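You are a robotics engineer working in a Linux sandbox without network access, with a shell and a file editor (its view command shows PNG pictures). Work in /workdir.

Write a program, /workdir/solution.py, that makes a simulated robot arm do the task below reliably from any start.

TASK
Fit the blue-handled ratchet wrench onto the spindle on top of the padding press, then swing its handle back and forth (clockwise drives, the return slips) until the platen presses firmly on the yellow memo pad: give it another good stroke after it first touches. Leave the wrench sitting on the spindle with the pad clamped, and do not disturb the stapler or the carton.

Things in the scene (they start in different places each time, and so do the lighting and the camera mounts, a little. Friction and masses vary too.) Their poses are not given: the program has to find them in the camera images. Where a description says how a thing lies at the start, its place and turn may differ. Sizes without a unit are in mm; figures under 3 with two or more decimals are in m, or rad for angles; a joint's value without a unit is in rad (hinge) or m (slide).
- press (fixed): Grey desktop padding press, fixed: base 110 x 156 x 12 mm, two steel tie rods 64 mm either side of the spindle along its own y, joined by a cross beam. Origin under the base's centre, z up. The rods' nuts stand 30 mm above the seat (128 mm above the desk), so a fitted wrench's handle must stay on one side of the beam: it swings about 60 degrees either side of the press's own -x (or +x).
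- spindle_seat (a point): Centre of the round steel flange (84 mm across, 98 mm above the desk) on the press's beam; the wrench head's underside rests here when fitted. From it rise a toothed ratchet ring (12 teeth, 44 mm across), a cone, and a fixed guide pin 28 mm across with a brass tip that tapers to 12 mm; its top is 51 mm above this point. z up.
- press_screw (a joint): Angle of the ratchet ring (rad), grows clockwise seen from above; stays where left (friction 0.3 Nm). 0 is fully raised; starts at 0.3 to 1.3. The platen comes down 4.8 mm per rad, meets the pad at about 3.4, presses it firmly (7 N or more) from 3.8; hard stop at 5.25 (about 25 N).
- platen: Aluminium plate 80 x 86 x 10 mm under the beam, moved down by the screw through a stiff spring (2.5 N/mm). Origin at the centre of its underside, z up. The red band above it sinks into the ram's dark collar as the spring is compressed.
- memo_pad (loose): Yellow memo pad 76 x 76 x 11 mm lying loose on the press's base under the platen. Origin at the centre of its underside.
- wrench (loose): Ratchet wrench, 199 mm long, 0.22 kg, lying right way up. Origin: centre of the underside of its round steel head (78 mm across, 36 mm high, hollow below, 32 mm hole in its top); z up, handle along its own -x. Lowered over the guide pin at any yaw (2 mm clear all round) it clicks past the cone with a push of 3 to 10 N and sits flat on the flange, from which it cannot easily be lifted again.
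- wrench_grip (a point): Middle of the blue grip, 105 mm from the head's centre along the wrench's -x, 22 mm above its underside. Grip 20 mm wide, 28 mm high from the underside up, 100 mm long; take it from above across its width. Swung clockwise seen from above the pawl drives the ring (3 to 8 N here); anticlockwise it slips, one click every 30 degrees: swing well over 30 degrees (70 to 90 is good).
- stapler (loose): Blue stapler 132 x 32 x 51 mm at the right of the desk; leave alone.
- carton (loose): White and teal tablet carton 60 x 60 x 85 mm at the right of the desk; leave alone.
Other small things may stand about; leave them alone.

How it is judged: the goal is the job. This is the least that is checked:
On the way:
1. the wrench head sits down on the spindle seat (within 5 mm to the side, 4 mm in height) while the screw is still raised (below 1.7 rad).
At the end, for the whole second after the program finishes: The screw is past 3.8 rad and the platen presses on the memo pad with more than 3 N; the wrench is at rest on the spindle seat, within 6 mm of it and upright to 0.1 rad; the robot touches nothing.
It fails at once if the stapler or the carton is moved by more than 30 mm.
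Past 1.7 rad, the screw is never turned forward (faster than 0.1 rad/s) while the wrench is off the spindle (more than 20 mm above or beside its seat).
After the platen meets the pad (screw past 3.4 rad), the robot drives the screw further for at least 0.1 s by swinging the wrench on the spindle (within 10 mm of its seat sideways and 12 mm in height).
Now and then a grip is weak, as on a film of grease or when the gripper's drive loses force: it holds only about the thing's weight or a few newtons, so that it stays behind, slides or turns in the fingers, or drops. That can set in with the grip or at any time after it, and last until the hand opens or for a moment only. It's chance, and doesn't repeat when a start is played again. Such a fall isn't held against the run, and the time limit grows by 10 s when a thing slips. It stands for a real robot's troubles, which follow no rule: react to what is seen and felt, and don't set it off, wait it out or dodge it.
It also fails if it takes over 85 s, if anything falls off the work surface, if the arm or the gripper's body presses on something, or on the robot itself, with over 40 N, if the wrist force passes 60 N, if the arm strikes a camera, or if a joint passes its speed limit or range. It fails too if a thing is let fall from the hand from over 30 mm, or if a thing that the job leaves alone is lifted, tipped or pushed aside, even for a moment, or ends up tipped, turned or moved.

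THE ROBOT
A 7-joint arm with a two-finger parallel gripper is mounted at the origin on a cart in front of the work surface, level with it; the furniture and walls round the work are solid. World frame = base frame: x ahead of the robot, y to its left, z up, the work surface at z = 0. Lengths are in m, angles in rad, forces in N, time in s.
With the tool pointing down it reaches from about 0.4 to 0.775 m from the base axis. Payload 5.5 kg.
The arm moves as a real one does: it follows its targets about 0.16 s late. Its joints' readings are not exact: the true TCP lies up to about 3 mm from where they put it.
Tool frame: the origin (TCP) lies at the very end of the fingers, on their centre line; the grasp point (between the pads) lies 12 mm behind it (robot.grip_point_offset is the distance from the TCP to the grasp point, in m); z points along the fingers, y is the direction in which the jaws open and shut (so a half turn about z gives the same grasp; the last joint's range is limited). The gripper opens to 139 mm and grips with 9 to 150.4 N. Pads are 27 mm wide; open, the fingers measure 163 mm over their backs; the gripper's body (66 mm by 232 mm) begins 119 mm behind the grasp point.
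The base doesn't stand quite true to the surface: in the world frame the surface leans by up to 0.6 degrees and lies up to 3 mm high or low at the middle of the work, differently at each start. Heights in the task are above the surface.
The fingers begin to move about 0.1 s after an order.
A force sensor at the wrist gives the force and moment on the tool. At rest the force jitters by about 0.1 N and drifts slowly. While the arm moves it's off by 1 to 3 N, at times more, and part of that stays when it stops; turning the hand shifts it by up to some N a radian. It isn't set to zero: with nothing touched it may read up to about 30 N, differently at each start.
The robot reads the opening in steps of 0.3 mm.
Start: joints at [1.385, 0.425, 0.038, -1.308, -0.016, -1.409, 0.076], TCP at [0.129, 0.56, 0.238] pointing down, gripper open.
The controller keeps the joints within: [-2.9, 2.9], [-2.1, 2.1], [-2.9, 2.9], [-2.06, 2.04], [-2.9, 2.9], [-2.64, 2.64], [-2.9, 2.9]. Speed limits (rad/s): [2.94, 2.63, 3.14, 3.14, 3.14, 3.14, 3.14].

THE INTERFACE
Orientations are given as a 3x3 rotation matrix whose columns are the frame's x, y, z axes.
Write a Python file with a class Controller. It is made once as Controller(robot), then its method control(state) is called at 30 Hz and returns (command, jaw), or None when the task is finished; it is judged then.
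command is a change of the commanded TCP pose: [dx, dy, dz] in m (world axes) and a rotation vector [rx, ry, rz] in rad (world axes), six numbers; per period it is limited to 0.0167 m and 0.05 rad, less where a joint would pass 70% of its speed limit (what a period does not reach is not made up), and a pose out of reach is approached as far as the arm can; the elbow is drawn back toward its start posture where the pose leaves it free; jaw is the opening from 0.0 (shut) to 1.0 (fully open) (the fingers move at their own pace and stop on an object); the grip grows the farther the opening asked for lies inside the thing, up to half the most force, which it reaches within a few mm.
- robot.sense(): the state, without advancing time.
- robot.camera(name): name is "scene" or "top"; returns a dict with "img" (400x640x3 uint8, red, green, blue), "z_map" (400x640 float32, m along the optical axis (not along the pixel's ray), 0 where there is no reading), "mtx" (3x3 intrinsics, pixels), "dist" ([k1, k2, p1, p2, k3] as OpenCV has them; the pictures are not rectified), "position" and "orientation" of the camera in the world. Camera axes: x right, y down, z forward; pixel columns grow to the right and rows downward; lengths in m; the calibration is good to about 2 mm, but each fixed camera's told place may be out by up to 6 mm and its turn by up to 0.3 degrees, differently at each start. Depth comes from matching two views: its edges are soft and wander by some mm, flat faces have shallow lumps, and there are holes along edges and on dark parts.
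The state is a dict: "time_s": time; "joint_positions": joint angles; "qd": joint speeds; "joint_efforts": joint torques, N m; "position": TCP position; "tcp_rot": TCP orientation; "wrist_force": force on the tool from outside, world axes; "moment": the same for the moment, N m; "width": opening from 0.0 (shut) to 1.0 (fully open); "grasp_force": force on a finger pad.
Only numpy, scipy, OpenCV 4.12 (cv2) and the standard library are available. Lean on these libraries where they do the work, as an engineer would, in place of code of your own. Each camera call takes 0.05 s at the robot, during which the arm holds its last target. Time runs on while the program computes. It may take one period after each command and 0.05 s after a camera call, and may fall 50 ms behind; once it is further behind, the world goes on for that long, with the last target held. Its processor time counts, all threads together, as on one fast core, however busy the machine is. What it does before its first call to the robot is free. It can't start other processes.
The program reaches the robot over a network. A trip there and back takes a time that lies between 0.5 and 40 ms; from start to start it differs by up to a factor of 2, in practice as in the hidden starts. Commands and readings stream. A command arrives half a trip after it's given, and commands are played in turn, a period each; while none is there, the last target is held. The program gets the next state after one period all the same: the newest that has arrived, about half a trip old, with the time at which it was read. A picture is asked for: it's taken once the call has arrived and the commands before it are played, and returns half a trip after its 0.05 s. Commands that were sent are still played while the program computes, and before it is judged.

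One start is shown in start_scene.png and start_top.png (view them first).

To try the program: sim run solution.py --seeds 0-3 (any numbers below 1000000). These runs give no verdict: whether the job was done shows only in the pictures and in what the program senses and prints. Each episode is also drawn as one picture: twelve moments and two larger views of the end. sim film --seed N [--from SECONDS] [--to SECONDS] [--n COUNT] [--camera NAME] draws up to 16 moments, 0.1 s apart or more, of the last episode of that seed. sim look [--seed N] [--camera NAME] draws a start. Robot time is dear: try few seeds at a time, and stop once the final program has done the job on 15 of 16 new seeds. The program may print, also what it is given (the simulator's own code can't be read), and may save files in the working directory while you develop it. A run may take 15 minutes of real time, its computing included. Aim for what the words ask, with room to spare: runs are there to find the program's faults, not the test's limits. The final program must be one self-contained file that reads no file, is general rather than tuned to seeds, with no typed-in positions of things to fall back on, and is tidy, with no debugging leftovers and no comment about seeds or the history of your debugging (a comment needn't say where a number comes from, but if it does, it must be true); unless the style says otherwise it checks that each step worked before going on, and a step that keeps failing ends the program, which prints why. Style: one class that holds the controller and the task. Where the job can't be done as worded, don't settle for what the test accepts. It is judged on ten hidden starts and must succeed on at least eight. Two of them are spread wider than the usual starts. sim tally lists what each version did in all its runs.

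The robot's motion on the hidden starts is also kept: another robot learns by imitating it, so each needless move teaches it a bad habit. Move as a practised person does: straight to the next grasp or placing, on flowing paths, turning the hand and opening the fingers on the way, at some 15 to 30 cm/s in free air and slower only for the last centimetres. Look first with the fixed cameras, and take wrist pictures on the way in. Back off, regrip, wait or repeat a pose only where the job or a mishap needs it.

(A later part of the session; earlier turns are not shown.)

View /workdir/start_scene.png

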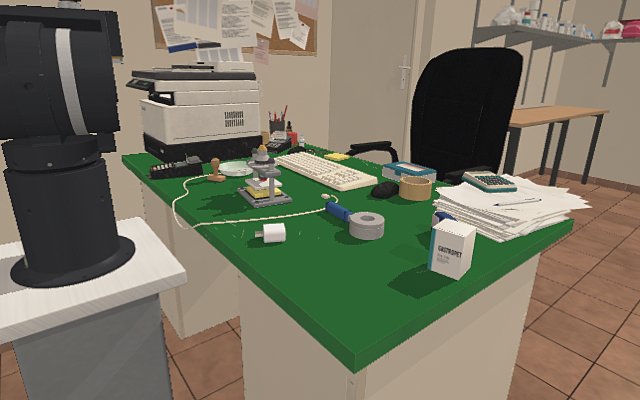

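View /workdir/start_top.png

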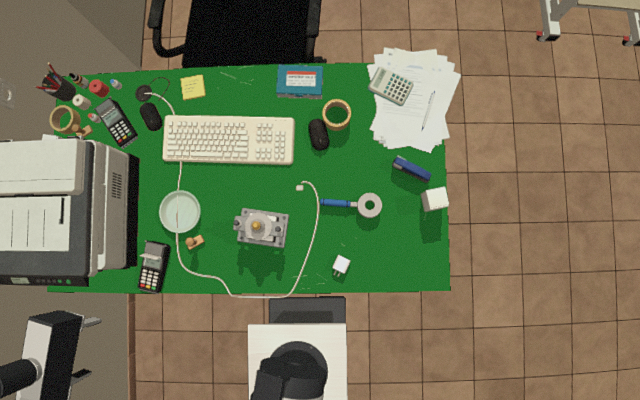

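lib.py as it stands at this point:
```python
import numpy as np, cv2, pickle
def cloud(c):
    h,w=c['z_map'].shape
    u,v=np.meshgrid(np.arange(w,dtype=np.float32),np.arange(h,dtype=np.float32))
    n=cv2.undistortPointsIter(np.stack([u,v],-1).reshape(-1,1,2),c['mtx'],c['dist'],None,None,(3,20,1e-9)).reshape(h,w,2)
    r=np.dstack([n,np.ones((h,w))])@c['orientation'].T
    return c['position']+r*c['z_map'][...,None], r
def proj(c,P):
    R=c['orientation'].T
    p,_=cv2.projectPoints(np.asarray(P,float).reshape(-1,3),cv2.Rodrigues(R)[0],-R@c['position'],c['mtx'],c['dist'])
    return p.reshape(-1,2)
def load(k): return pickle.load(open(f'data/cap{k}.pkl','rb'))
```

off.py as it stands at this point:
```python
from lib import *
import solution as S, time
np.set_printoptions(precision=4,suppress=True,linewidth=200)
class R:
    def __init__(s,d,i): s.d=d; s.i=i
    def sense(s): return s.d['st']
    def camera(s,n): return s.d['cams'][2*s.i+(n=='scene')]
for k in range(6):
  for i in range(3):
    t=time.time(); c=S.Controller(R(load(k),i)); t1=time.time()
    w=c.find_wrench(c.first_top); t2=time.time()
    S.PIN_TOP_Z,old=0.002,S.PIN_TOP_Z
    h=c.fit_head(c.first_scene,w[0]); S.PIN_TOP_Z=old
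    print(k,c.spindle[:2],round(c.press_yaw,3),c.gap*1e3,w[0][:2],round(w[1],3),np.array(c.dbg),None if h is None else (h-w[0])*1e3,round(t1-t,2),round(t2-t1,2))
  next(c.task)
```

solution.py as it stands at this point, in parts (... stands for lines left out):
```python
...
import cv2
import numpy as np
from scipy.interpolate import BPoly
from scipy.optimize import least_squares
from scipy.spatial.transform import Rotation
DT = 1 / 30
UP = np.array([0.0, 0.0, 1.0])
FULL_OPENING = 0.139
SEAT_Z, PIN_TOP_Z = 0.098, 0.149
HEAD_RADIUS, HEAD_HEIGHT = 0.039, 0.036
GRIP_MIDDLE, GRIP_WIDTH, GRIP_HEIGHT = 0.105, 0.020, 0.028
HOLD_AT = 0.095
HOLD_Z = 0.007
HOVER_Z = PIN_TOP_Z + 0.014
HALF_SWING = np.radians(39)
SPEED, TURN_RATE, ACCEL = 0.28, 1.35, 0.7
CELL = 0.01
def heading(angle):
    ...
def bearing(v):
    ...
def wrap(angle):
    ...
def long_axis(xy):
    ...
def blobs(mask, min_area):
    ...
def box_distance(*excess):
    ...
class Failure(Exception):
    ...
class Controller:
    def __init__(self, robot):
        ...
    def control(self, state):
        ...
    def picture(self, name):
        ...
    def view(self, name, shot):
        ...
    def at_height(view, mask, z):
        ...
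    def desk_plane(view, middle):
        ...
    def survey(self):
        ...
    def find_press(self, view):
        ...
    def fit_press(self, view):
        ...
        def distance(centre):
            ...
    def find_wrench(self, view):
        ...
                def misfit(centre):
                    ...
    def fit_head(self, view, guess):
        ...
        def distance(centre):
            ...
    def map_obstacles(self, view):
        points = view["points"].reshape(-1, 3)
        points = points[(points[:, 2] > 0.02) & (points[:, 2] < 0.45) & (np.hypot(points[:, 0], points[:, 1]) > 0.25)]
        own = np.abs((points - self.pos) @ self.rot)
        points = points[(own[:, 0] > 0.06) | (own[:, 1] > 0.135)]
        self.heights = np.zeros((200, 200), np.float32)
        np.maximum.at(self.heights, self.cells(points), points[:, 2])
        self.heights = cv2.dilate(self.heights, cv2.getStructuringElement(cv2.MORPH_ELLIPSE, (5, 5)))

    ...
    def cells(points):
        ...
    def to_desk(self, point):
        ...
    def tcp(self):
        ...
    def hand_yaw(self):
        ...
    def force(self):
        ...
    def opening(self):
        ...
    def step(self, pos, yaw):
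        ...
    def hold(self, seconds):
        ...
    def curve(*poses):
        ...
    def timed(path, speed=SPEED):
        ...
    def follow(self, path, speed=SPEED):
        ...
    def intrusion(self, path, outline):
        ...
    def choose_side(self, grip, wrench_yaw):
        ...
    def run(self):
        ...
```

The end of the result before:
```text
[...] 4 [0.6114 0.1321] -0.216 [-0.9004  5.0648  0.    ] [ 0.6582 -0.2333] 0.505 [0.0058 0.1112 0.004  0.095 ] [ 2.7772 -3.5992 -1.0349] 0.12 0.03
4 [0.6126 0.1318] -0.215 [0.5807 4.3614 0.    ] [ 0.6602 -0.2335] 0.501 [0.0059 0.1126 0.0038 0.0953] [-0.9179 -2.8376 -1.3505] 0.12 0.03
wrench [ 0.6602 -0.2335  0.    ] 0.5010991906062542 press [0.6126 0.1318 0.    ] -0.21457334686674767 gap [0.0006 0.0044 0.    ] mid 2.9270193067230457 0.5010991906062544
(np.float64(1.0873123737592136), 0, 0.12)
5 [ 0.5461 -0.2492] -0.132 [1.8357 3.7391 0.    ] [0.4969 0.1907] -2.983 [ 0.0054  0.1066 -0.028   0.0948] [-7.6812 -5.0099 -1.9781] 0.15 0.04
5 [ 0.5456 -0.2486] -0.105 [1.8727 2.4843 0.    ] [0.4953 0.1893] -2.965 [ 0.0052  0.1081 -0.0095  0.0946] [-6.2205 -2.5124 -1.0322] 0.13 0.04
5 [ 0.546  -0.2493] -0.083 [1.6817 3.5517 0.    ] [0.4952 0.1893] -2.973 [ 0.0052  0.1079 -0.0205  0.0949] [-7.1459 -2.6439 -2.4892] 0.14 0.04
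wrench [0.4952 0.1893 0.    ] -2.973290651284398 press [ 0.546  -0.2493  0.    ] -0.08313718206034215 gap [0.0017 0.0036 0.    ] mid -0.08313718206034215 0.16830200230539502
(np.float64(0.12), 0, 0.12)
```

```bash
cd /workdir; cat > off2.py <<'E'
exec(open('off.py').read().split('for k in range')[0])
for k in [0,1,4]:
    c=S.Controller(R(load(k),2))
    o=c.intrusion; rec=[]
    def f(p,h):
        r=o(p,h); rec.append((r.sum(),p,r)); return r
    c.intrusion=f; next(c.task)
    print([round(r[0],2) for r in rec])
    s,p,r=rec[0]
    for i,j in zip(*np.nonzero(r)): print(p[i],j,r[i,j])
E
python3 off2.py | head -50
```

```text
wrench [0.5605 0.0961 0.    ] -1.363646690110698 press [ 0.4173 -0.0737  0.    ] 0.03273568213408251 gap [-0.0018  0.0089  0.    ] mid 0.03273568213408251 1.7779459634790946
(np.float64(0.3787833054652472), 0, 0.12)
[np.float64(0.03), np.float64(0.03), np.float64(0.03), np.float64(0.03), np.float64(0.03), np.float64(0.03), np.float64(0.03), np.float64(0.03), np.float64(0.03), np.float64(0.03), np.float64(0.03), np.float64(0.03), np.float64(0.03), np.float64(0.03), np.float64(0.03), np.float64(0.03)]
[0.1306 0.5601 0.2422 1.345 ] 10 0.02587833054652472
wrench [0.4636 0.1829 0.    ] 1.6097915229278386 press [ 0.4989 -0.1875  0.    ] 0.17793402313876094 gap [ 0.0057 -0.0065  0.    ] mid 3.319526676728554 1.6097915229278388
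(np.float64(1.111417896096724), 0, 0.12)
[np.float64(0.1), np.float64(0.1), np.float64(0.1), np.float64(0.1), np.float64(0.1), np.float64(0.1), np.float64(0.1), np.float64(0.1), np.float64(0.1), np.float64(0.1), np.float64(0.1), np.float64(0.1), np.float64(0.1), np.float64(0.1), np.float64(0.1), np.float64(0.1)]
[0.1264 0.561  0.2339 1.3451] 11 0.0991417896096724
wrench [ 0.6602 -0.2335  0.    ] 0.5010991906062542 press [0.6126 0.1318 0.    ] -0.21457334686674767 gap [0.0006 0.0044 0.    ] mid 2.9270193067230457 0.5010991906062544
(np.float64(1.0873123737592136), 0, 0.12)
[np.float64(0.1), np.float64(0.1), np.float64(0.1), np.float64(0.1), np.float64(0.1), np.float64(0.1), np.float64(0.1), np.float64(0.1), np.float64(0.1), np.float64(0.1), np.float64(0.1), np.float64(0.1), np.float64(0.1), np.float64(0.1), np.float64(0.1), np.float64(0.1)]
[0.1267 0.5596 0.236  1.3451] 13 0.09673123737592138
```

```bash
cd /workdir; sed -i 's/own\[:, 0\] > 0.06/own[:, 0] > 0.10/' solution.py; python3 off2.py | grep -v '^\[np'; cat solution.py devtail.py > dev.py; sim run dev.py --seeds 1-2
```

```text
wrench [0.5605 0.0961 0.    ] -1.363646690110698 press [ 0.4173 -0.0737  0.    ] 0.03273568213408251 gap [-0.0018  0.0089  0.    ] mid 0.03273568213408251 1.7779459634790946
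(np.float64(0.12), 0, 0.12)
wrench [0.4636 0.1829 0.    ] 1.6097915229278386 press [ 0.4989 -0.1875  0.    ] 0.17793402313876094 gap [ 0.0057 -0.0065  0.    ] mid 3.319526676728554 1.6097915229278388
(np.float64(0.12), 0, 0.12)
wrench [ 0.6602 -0.2335  0.    ] 0.5010991906062542 press [0.6126 0.1318 0.    ] -0.21457334686674767 gap [0.0006 0.0044 0.    ] mid 2.9270193067230457 0.5010991906062544
(np.float64(0.12), 0, 0.12)
seed 1: ran (27.81 s, 0.05 s of it while the program computed)
  peaks (forces smoothed over 0.04 s; joint_speed as a share of its limit): {'wrist_N': 41.78, 'joint_speed': 0.31}
  printed:
    wrench [0.46577494 0.18409428 0.        ] 1.5953582869322946 press [ 0.49924258 -0.18732445  0.        ] 0.19824273098643186 gap [ 0.00504174 -0.00739804  0.        ] mid 3.339835384576225 1.5953582869322949
    (np.float64(0.12), 0, 0.12)
    (np.float64(0.12216445941933404), 0.08, 0.01)
    seen-guess [-7.42739536  9.7904326  -4.72620434]
    seen-guess [-7.43100279  9.98550259 -4.4829751 ]
    seated z 0.0005103678066916339 [ 0.93802674  0.08361189 20.83847014]
    LOG data/r3412.pkl
seed 2: ran (29.71 s, 0.06 s of it while the program computed)
  peaks (forces smoothed over 0.04 s; joint_speed as a share of its limit): {'wrist_N': 14.33, 'joint_speed': 0.28}
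  printed:
    wrench [ 0.52958317 -0.22337113  0.        ] -2.2264934121225366 press [0.53747946 0.11447046 0.        ] -0.2406740202002755 gap [-0.00585686  0.00065735  0.        ] mid -0.2406740202002755 0.9150992414672565
    (np.float64(0.12), 0, 0.12)
    (np.float64(0.1213180734635235), 0.08, 0.01)
    seen-guess [-5.35981124  0.14404239 -7.61289778]
    seen-guess [-2.6952814  -1.13695455 -7.72675844]
    seated z 0.01345042093362473 [ 1.15178984 -0.24119601 13.84160123]
    LOG data/r2161.pkl
seed 1 drawn, picture: /workdir/pics/film_9_1.png
seed 2 drawn, picture: /workdir/pics/film_9_2.png
2 run
```

View /workdir/pics/film_9_1.png

```bash
cd /workdir; cat > pl.py <<'E'
from lib import *
import sys
np.set_printoptions(precision=2,suppress=True,linewidth=220)
def plot(fn,t0=0,t1=99,out='a.png'):
    d=pickle.load(open(f'data/{fn}.pkl','rb')); L=[l for l in d['log'] if t0<=l['time_s']<=t1]
    g=lambda k:np.array([l[k] for l in L]); t=g('time_s'); ref=d['log'][0]
    F=g('wrist_force')-ref['wrist_force']; M=g('moment')-ref['moment']; y=g('hy')
    loc=lambda V:np.c_[V[:,0]*np.cos(y)+V[:,1]*np.sin(y),-V[:,0]*np.sin(y)+V[:,1]*np.cos(y),V[:,2]]
    rows=[('F hand',loc(F)),('M hand',loc(M)),('z mm',np.c_[g('cmd')[:,2],g('tcp')[:,2]]*1e3),('yaw deg',np.degrees(np.c_[g('yaw'),y])),('open mm/gripN',np.c_[np.minimum(g('width')*139,70),g('grasp_force')]),('speed',np.r_[0,np.linalg.norm(np.diff(g('tcp'),axis=0),axis=1)/np.maximum(np.diff(t),1e-2)][:,None])]
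    W=1800;ims=[]
    X=(60+(t-t[0])/(t[-1]-t[0])*(W-70))
    for n,(name,V) in enumerate(rows):
        H=330 if n<2 else 140
        im=np.full((H,W,3),255,np.uint8); lo,hi=V.min(),V.max()+1e-6
        Y=lambda v:(H-10-(v-lo)/(hi-lo)*(H-25))
        st=10**np.floor(np.log10((hi-lo)/2)); st*=[1,2,5][int(np.searchsorted([7,14],(hi-lo)/st))]/(2 if n<2 else 1)
        for v in np.arange(np.ceil(lo/st)*st,hi,st):
            cv2.line(im,(60,int(Y(v))),(W,int(Y(v))),(225,225,225)); cv2.putText(im,f'{v:.4g}' if abs(v)>1e-9 else '0',(0,int(Y(v))+4),0,.4,0)
        for s in range(int(t[0])+1,int(t[-1])+1):
            x=int(np.interp(s,t,X)); cv2.line(im,(x,0),(x,H),(230,230,230)); cv2.putText(im,str(s),(x,H-1),0,.4,0)
        k=0
        for i in range(len(L)):
            if i==0 or L[i]['phase']!=L[i-1]['phase']:
                cv2.line(im,(int(X[i]),0),(int(X[i]),H),(200,120,200)); k+=1
                if n==0: cv2.putText(im,L[i]['phase'][-22:],(int(X[i]),22+12*(k%4)),0,.4,(120,0,120))
        for j in range(V.shape[1]): cv2.polylines(im,[np.c_[X,Y(V[:,j])].astype(np.int32)],False,[(0,0,220),(0,150,0),(220,0,0)][j],1,cv2.LINE_AA)
        cv2.putText(im,name,(70,11),0,.45,0); im[-1]=0; ims.append(im)
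    cv2.imwrite(out,np.vstack(ims))
if __name__=='__main__':
    a=sys.argv; plot(a[1],float(a[2]),float(a[3]),a[4])
E
python3 pl.py r3412 0 99 a.png; python3 pl.py r2161 0 99 b.png
```

View /workdir/a.png

View /workdir/b.png

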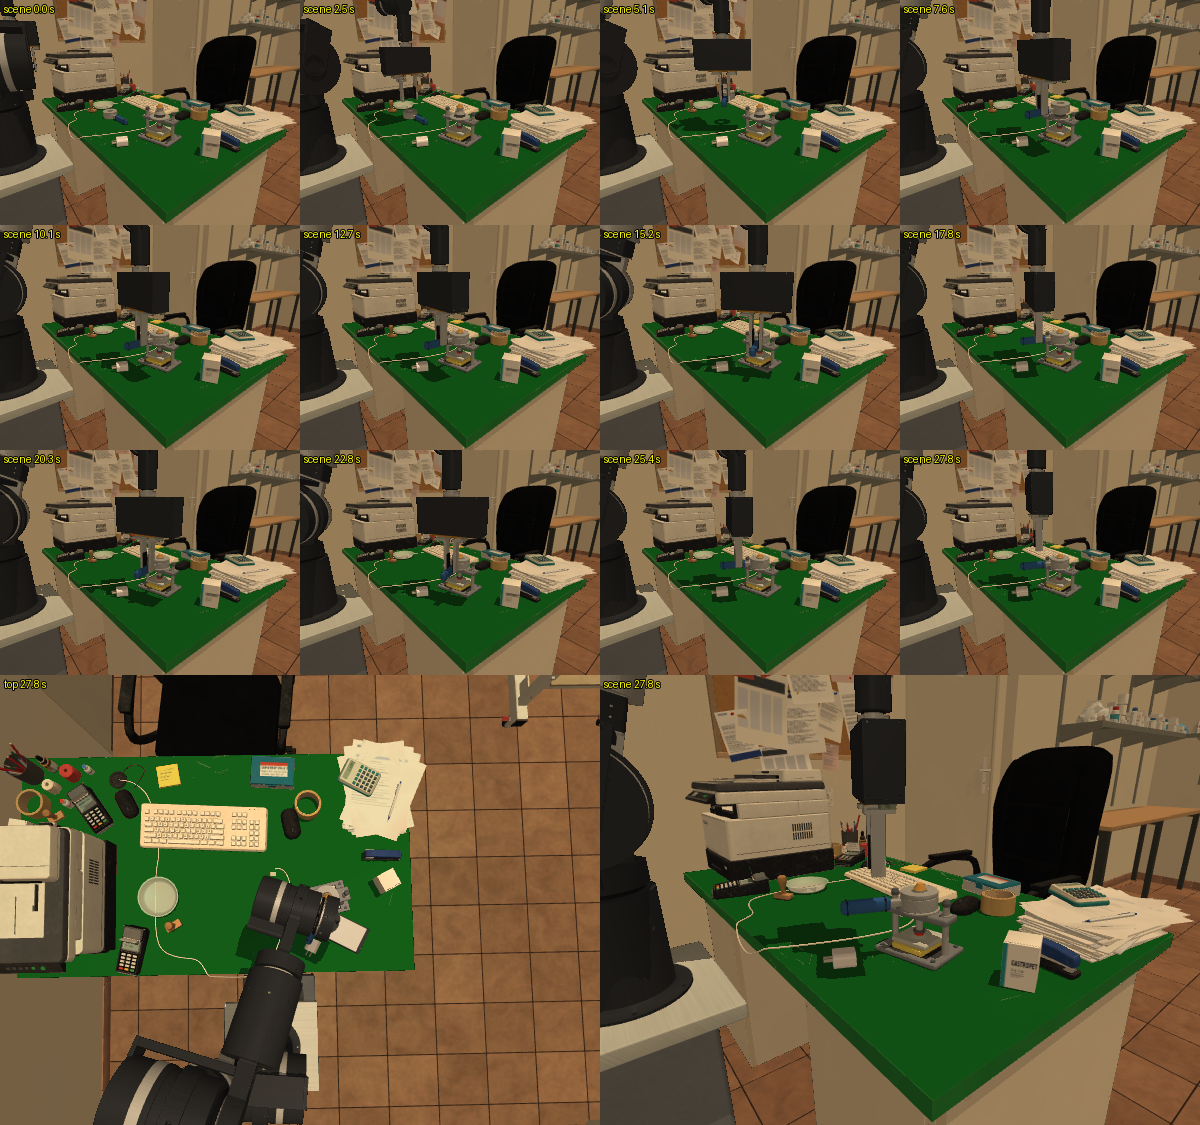

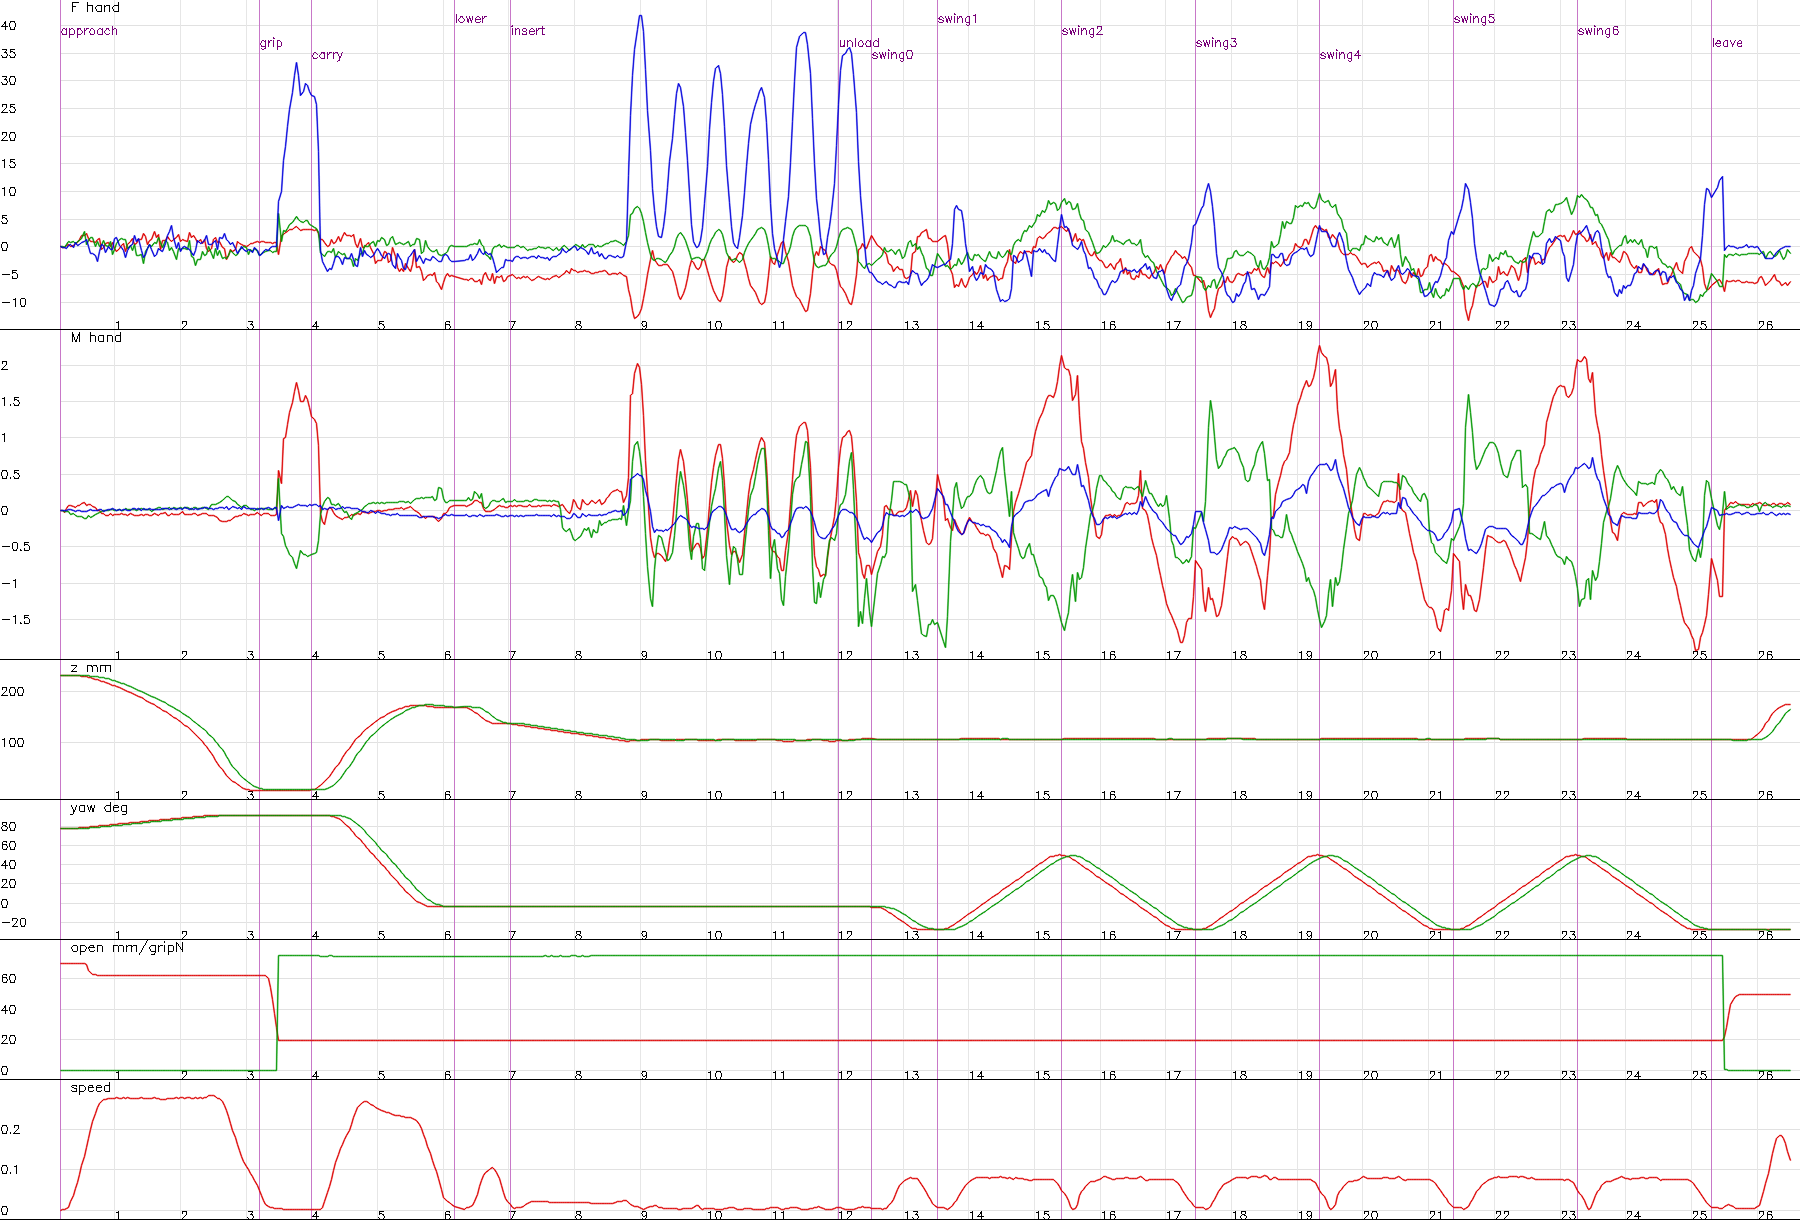

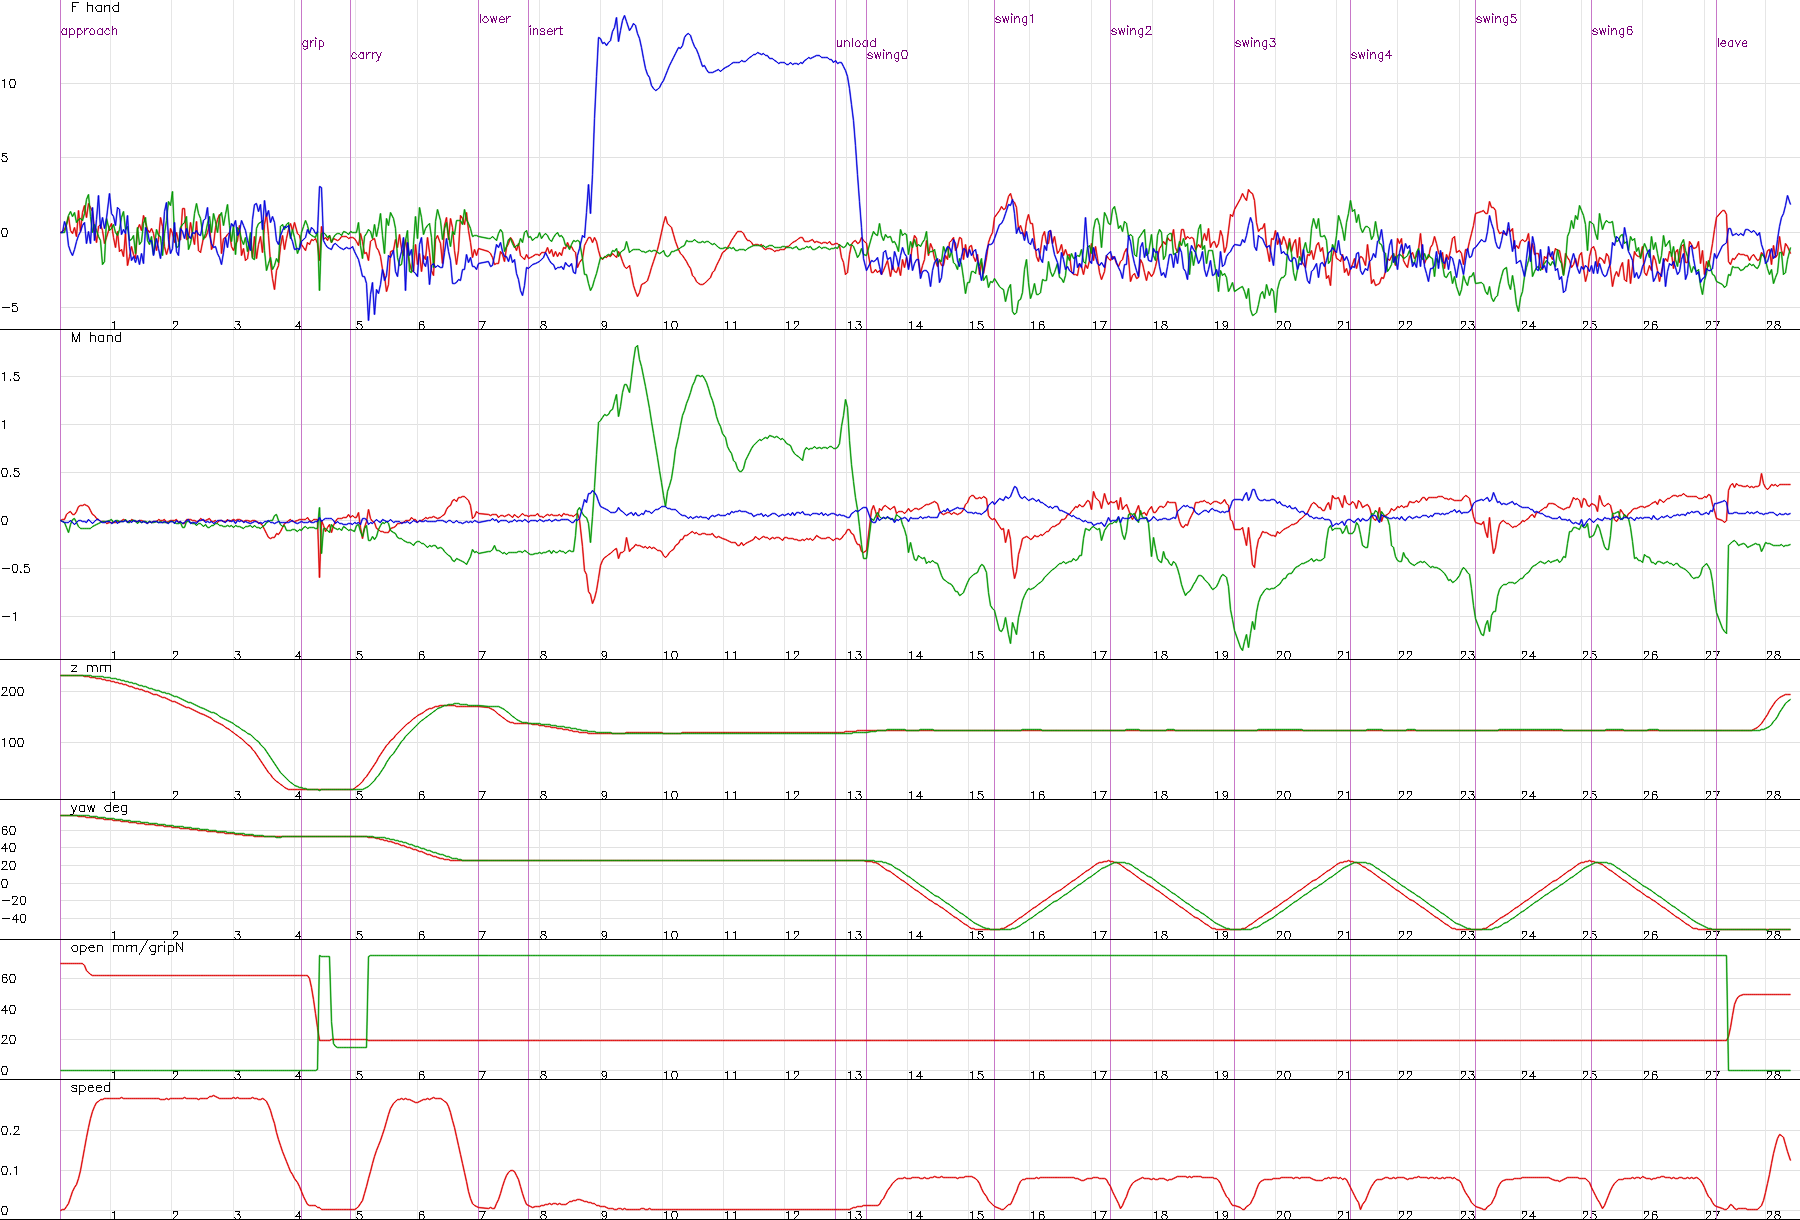

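```bash
cd /workdir; cat > pv.py <<'E'
from lib import *
import sys
rows=[]
for fn in sys.argv[1:]:
    d=pickle.load(open(f'data/{fn}.pkl','rb')); ims=[]
    for n,i,c in d['pics']:
        if n!='scene': continue
        u,v=proj(c,d['vars']['spindle']+[0,0,.11])[0].astype(int)
        im=cv2.resize(c['img'][v-50:v+50,u-55:u+55],None,fx=4,fy=4,interpolation=cv2.INTER_CUBIC)
        cv2.putText(im,f"{fn} {d['log'][max(i-1,0)]['time_s']:.1f}",(5,15),0,.5,(255,255,0)); ims.append(im)
    while len(ims)%4: ims.append(0*ims[0])
    rows+=[np.hstack(ims[k:k+4]) for k in range(0,len(ims),4)]
cv2.imwrite('a.png',np.vstack(rows)[...,::-1])
E
python3 pv.py r3412 r2161; python3 pl.py r3412 3 10 b.png
```

View /workdir/a.png

View /workdir/b.png

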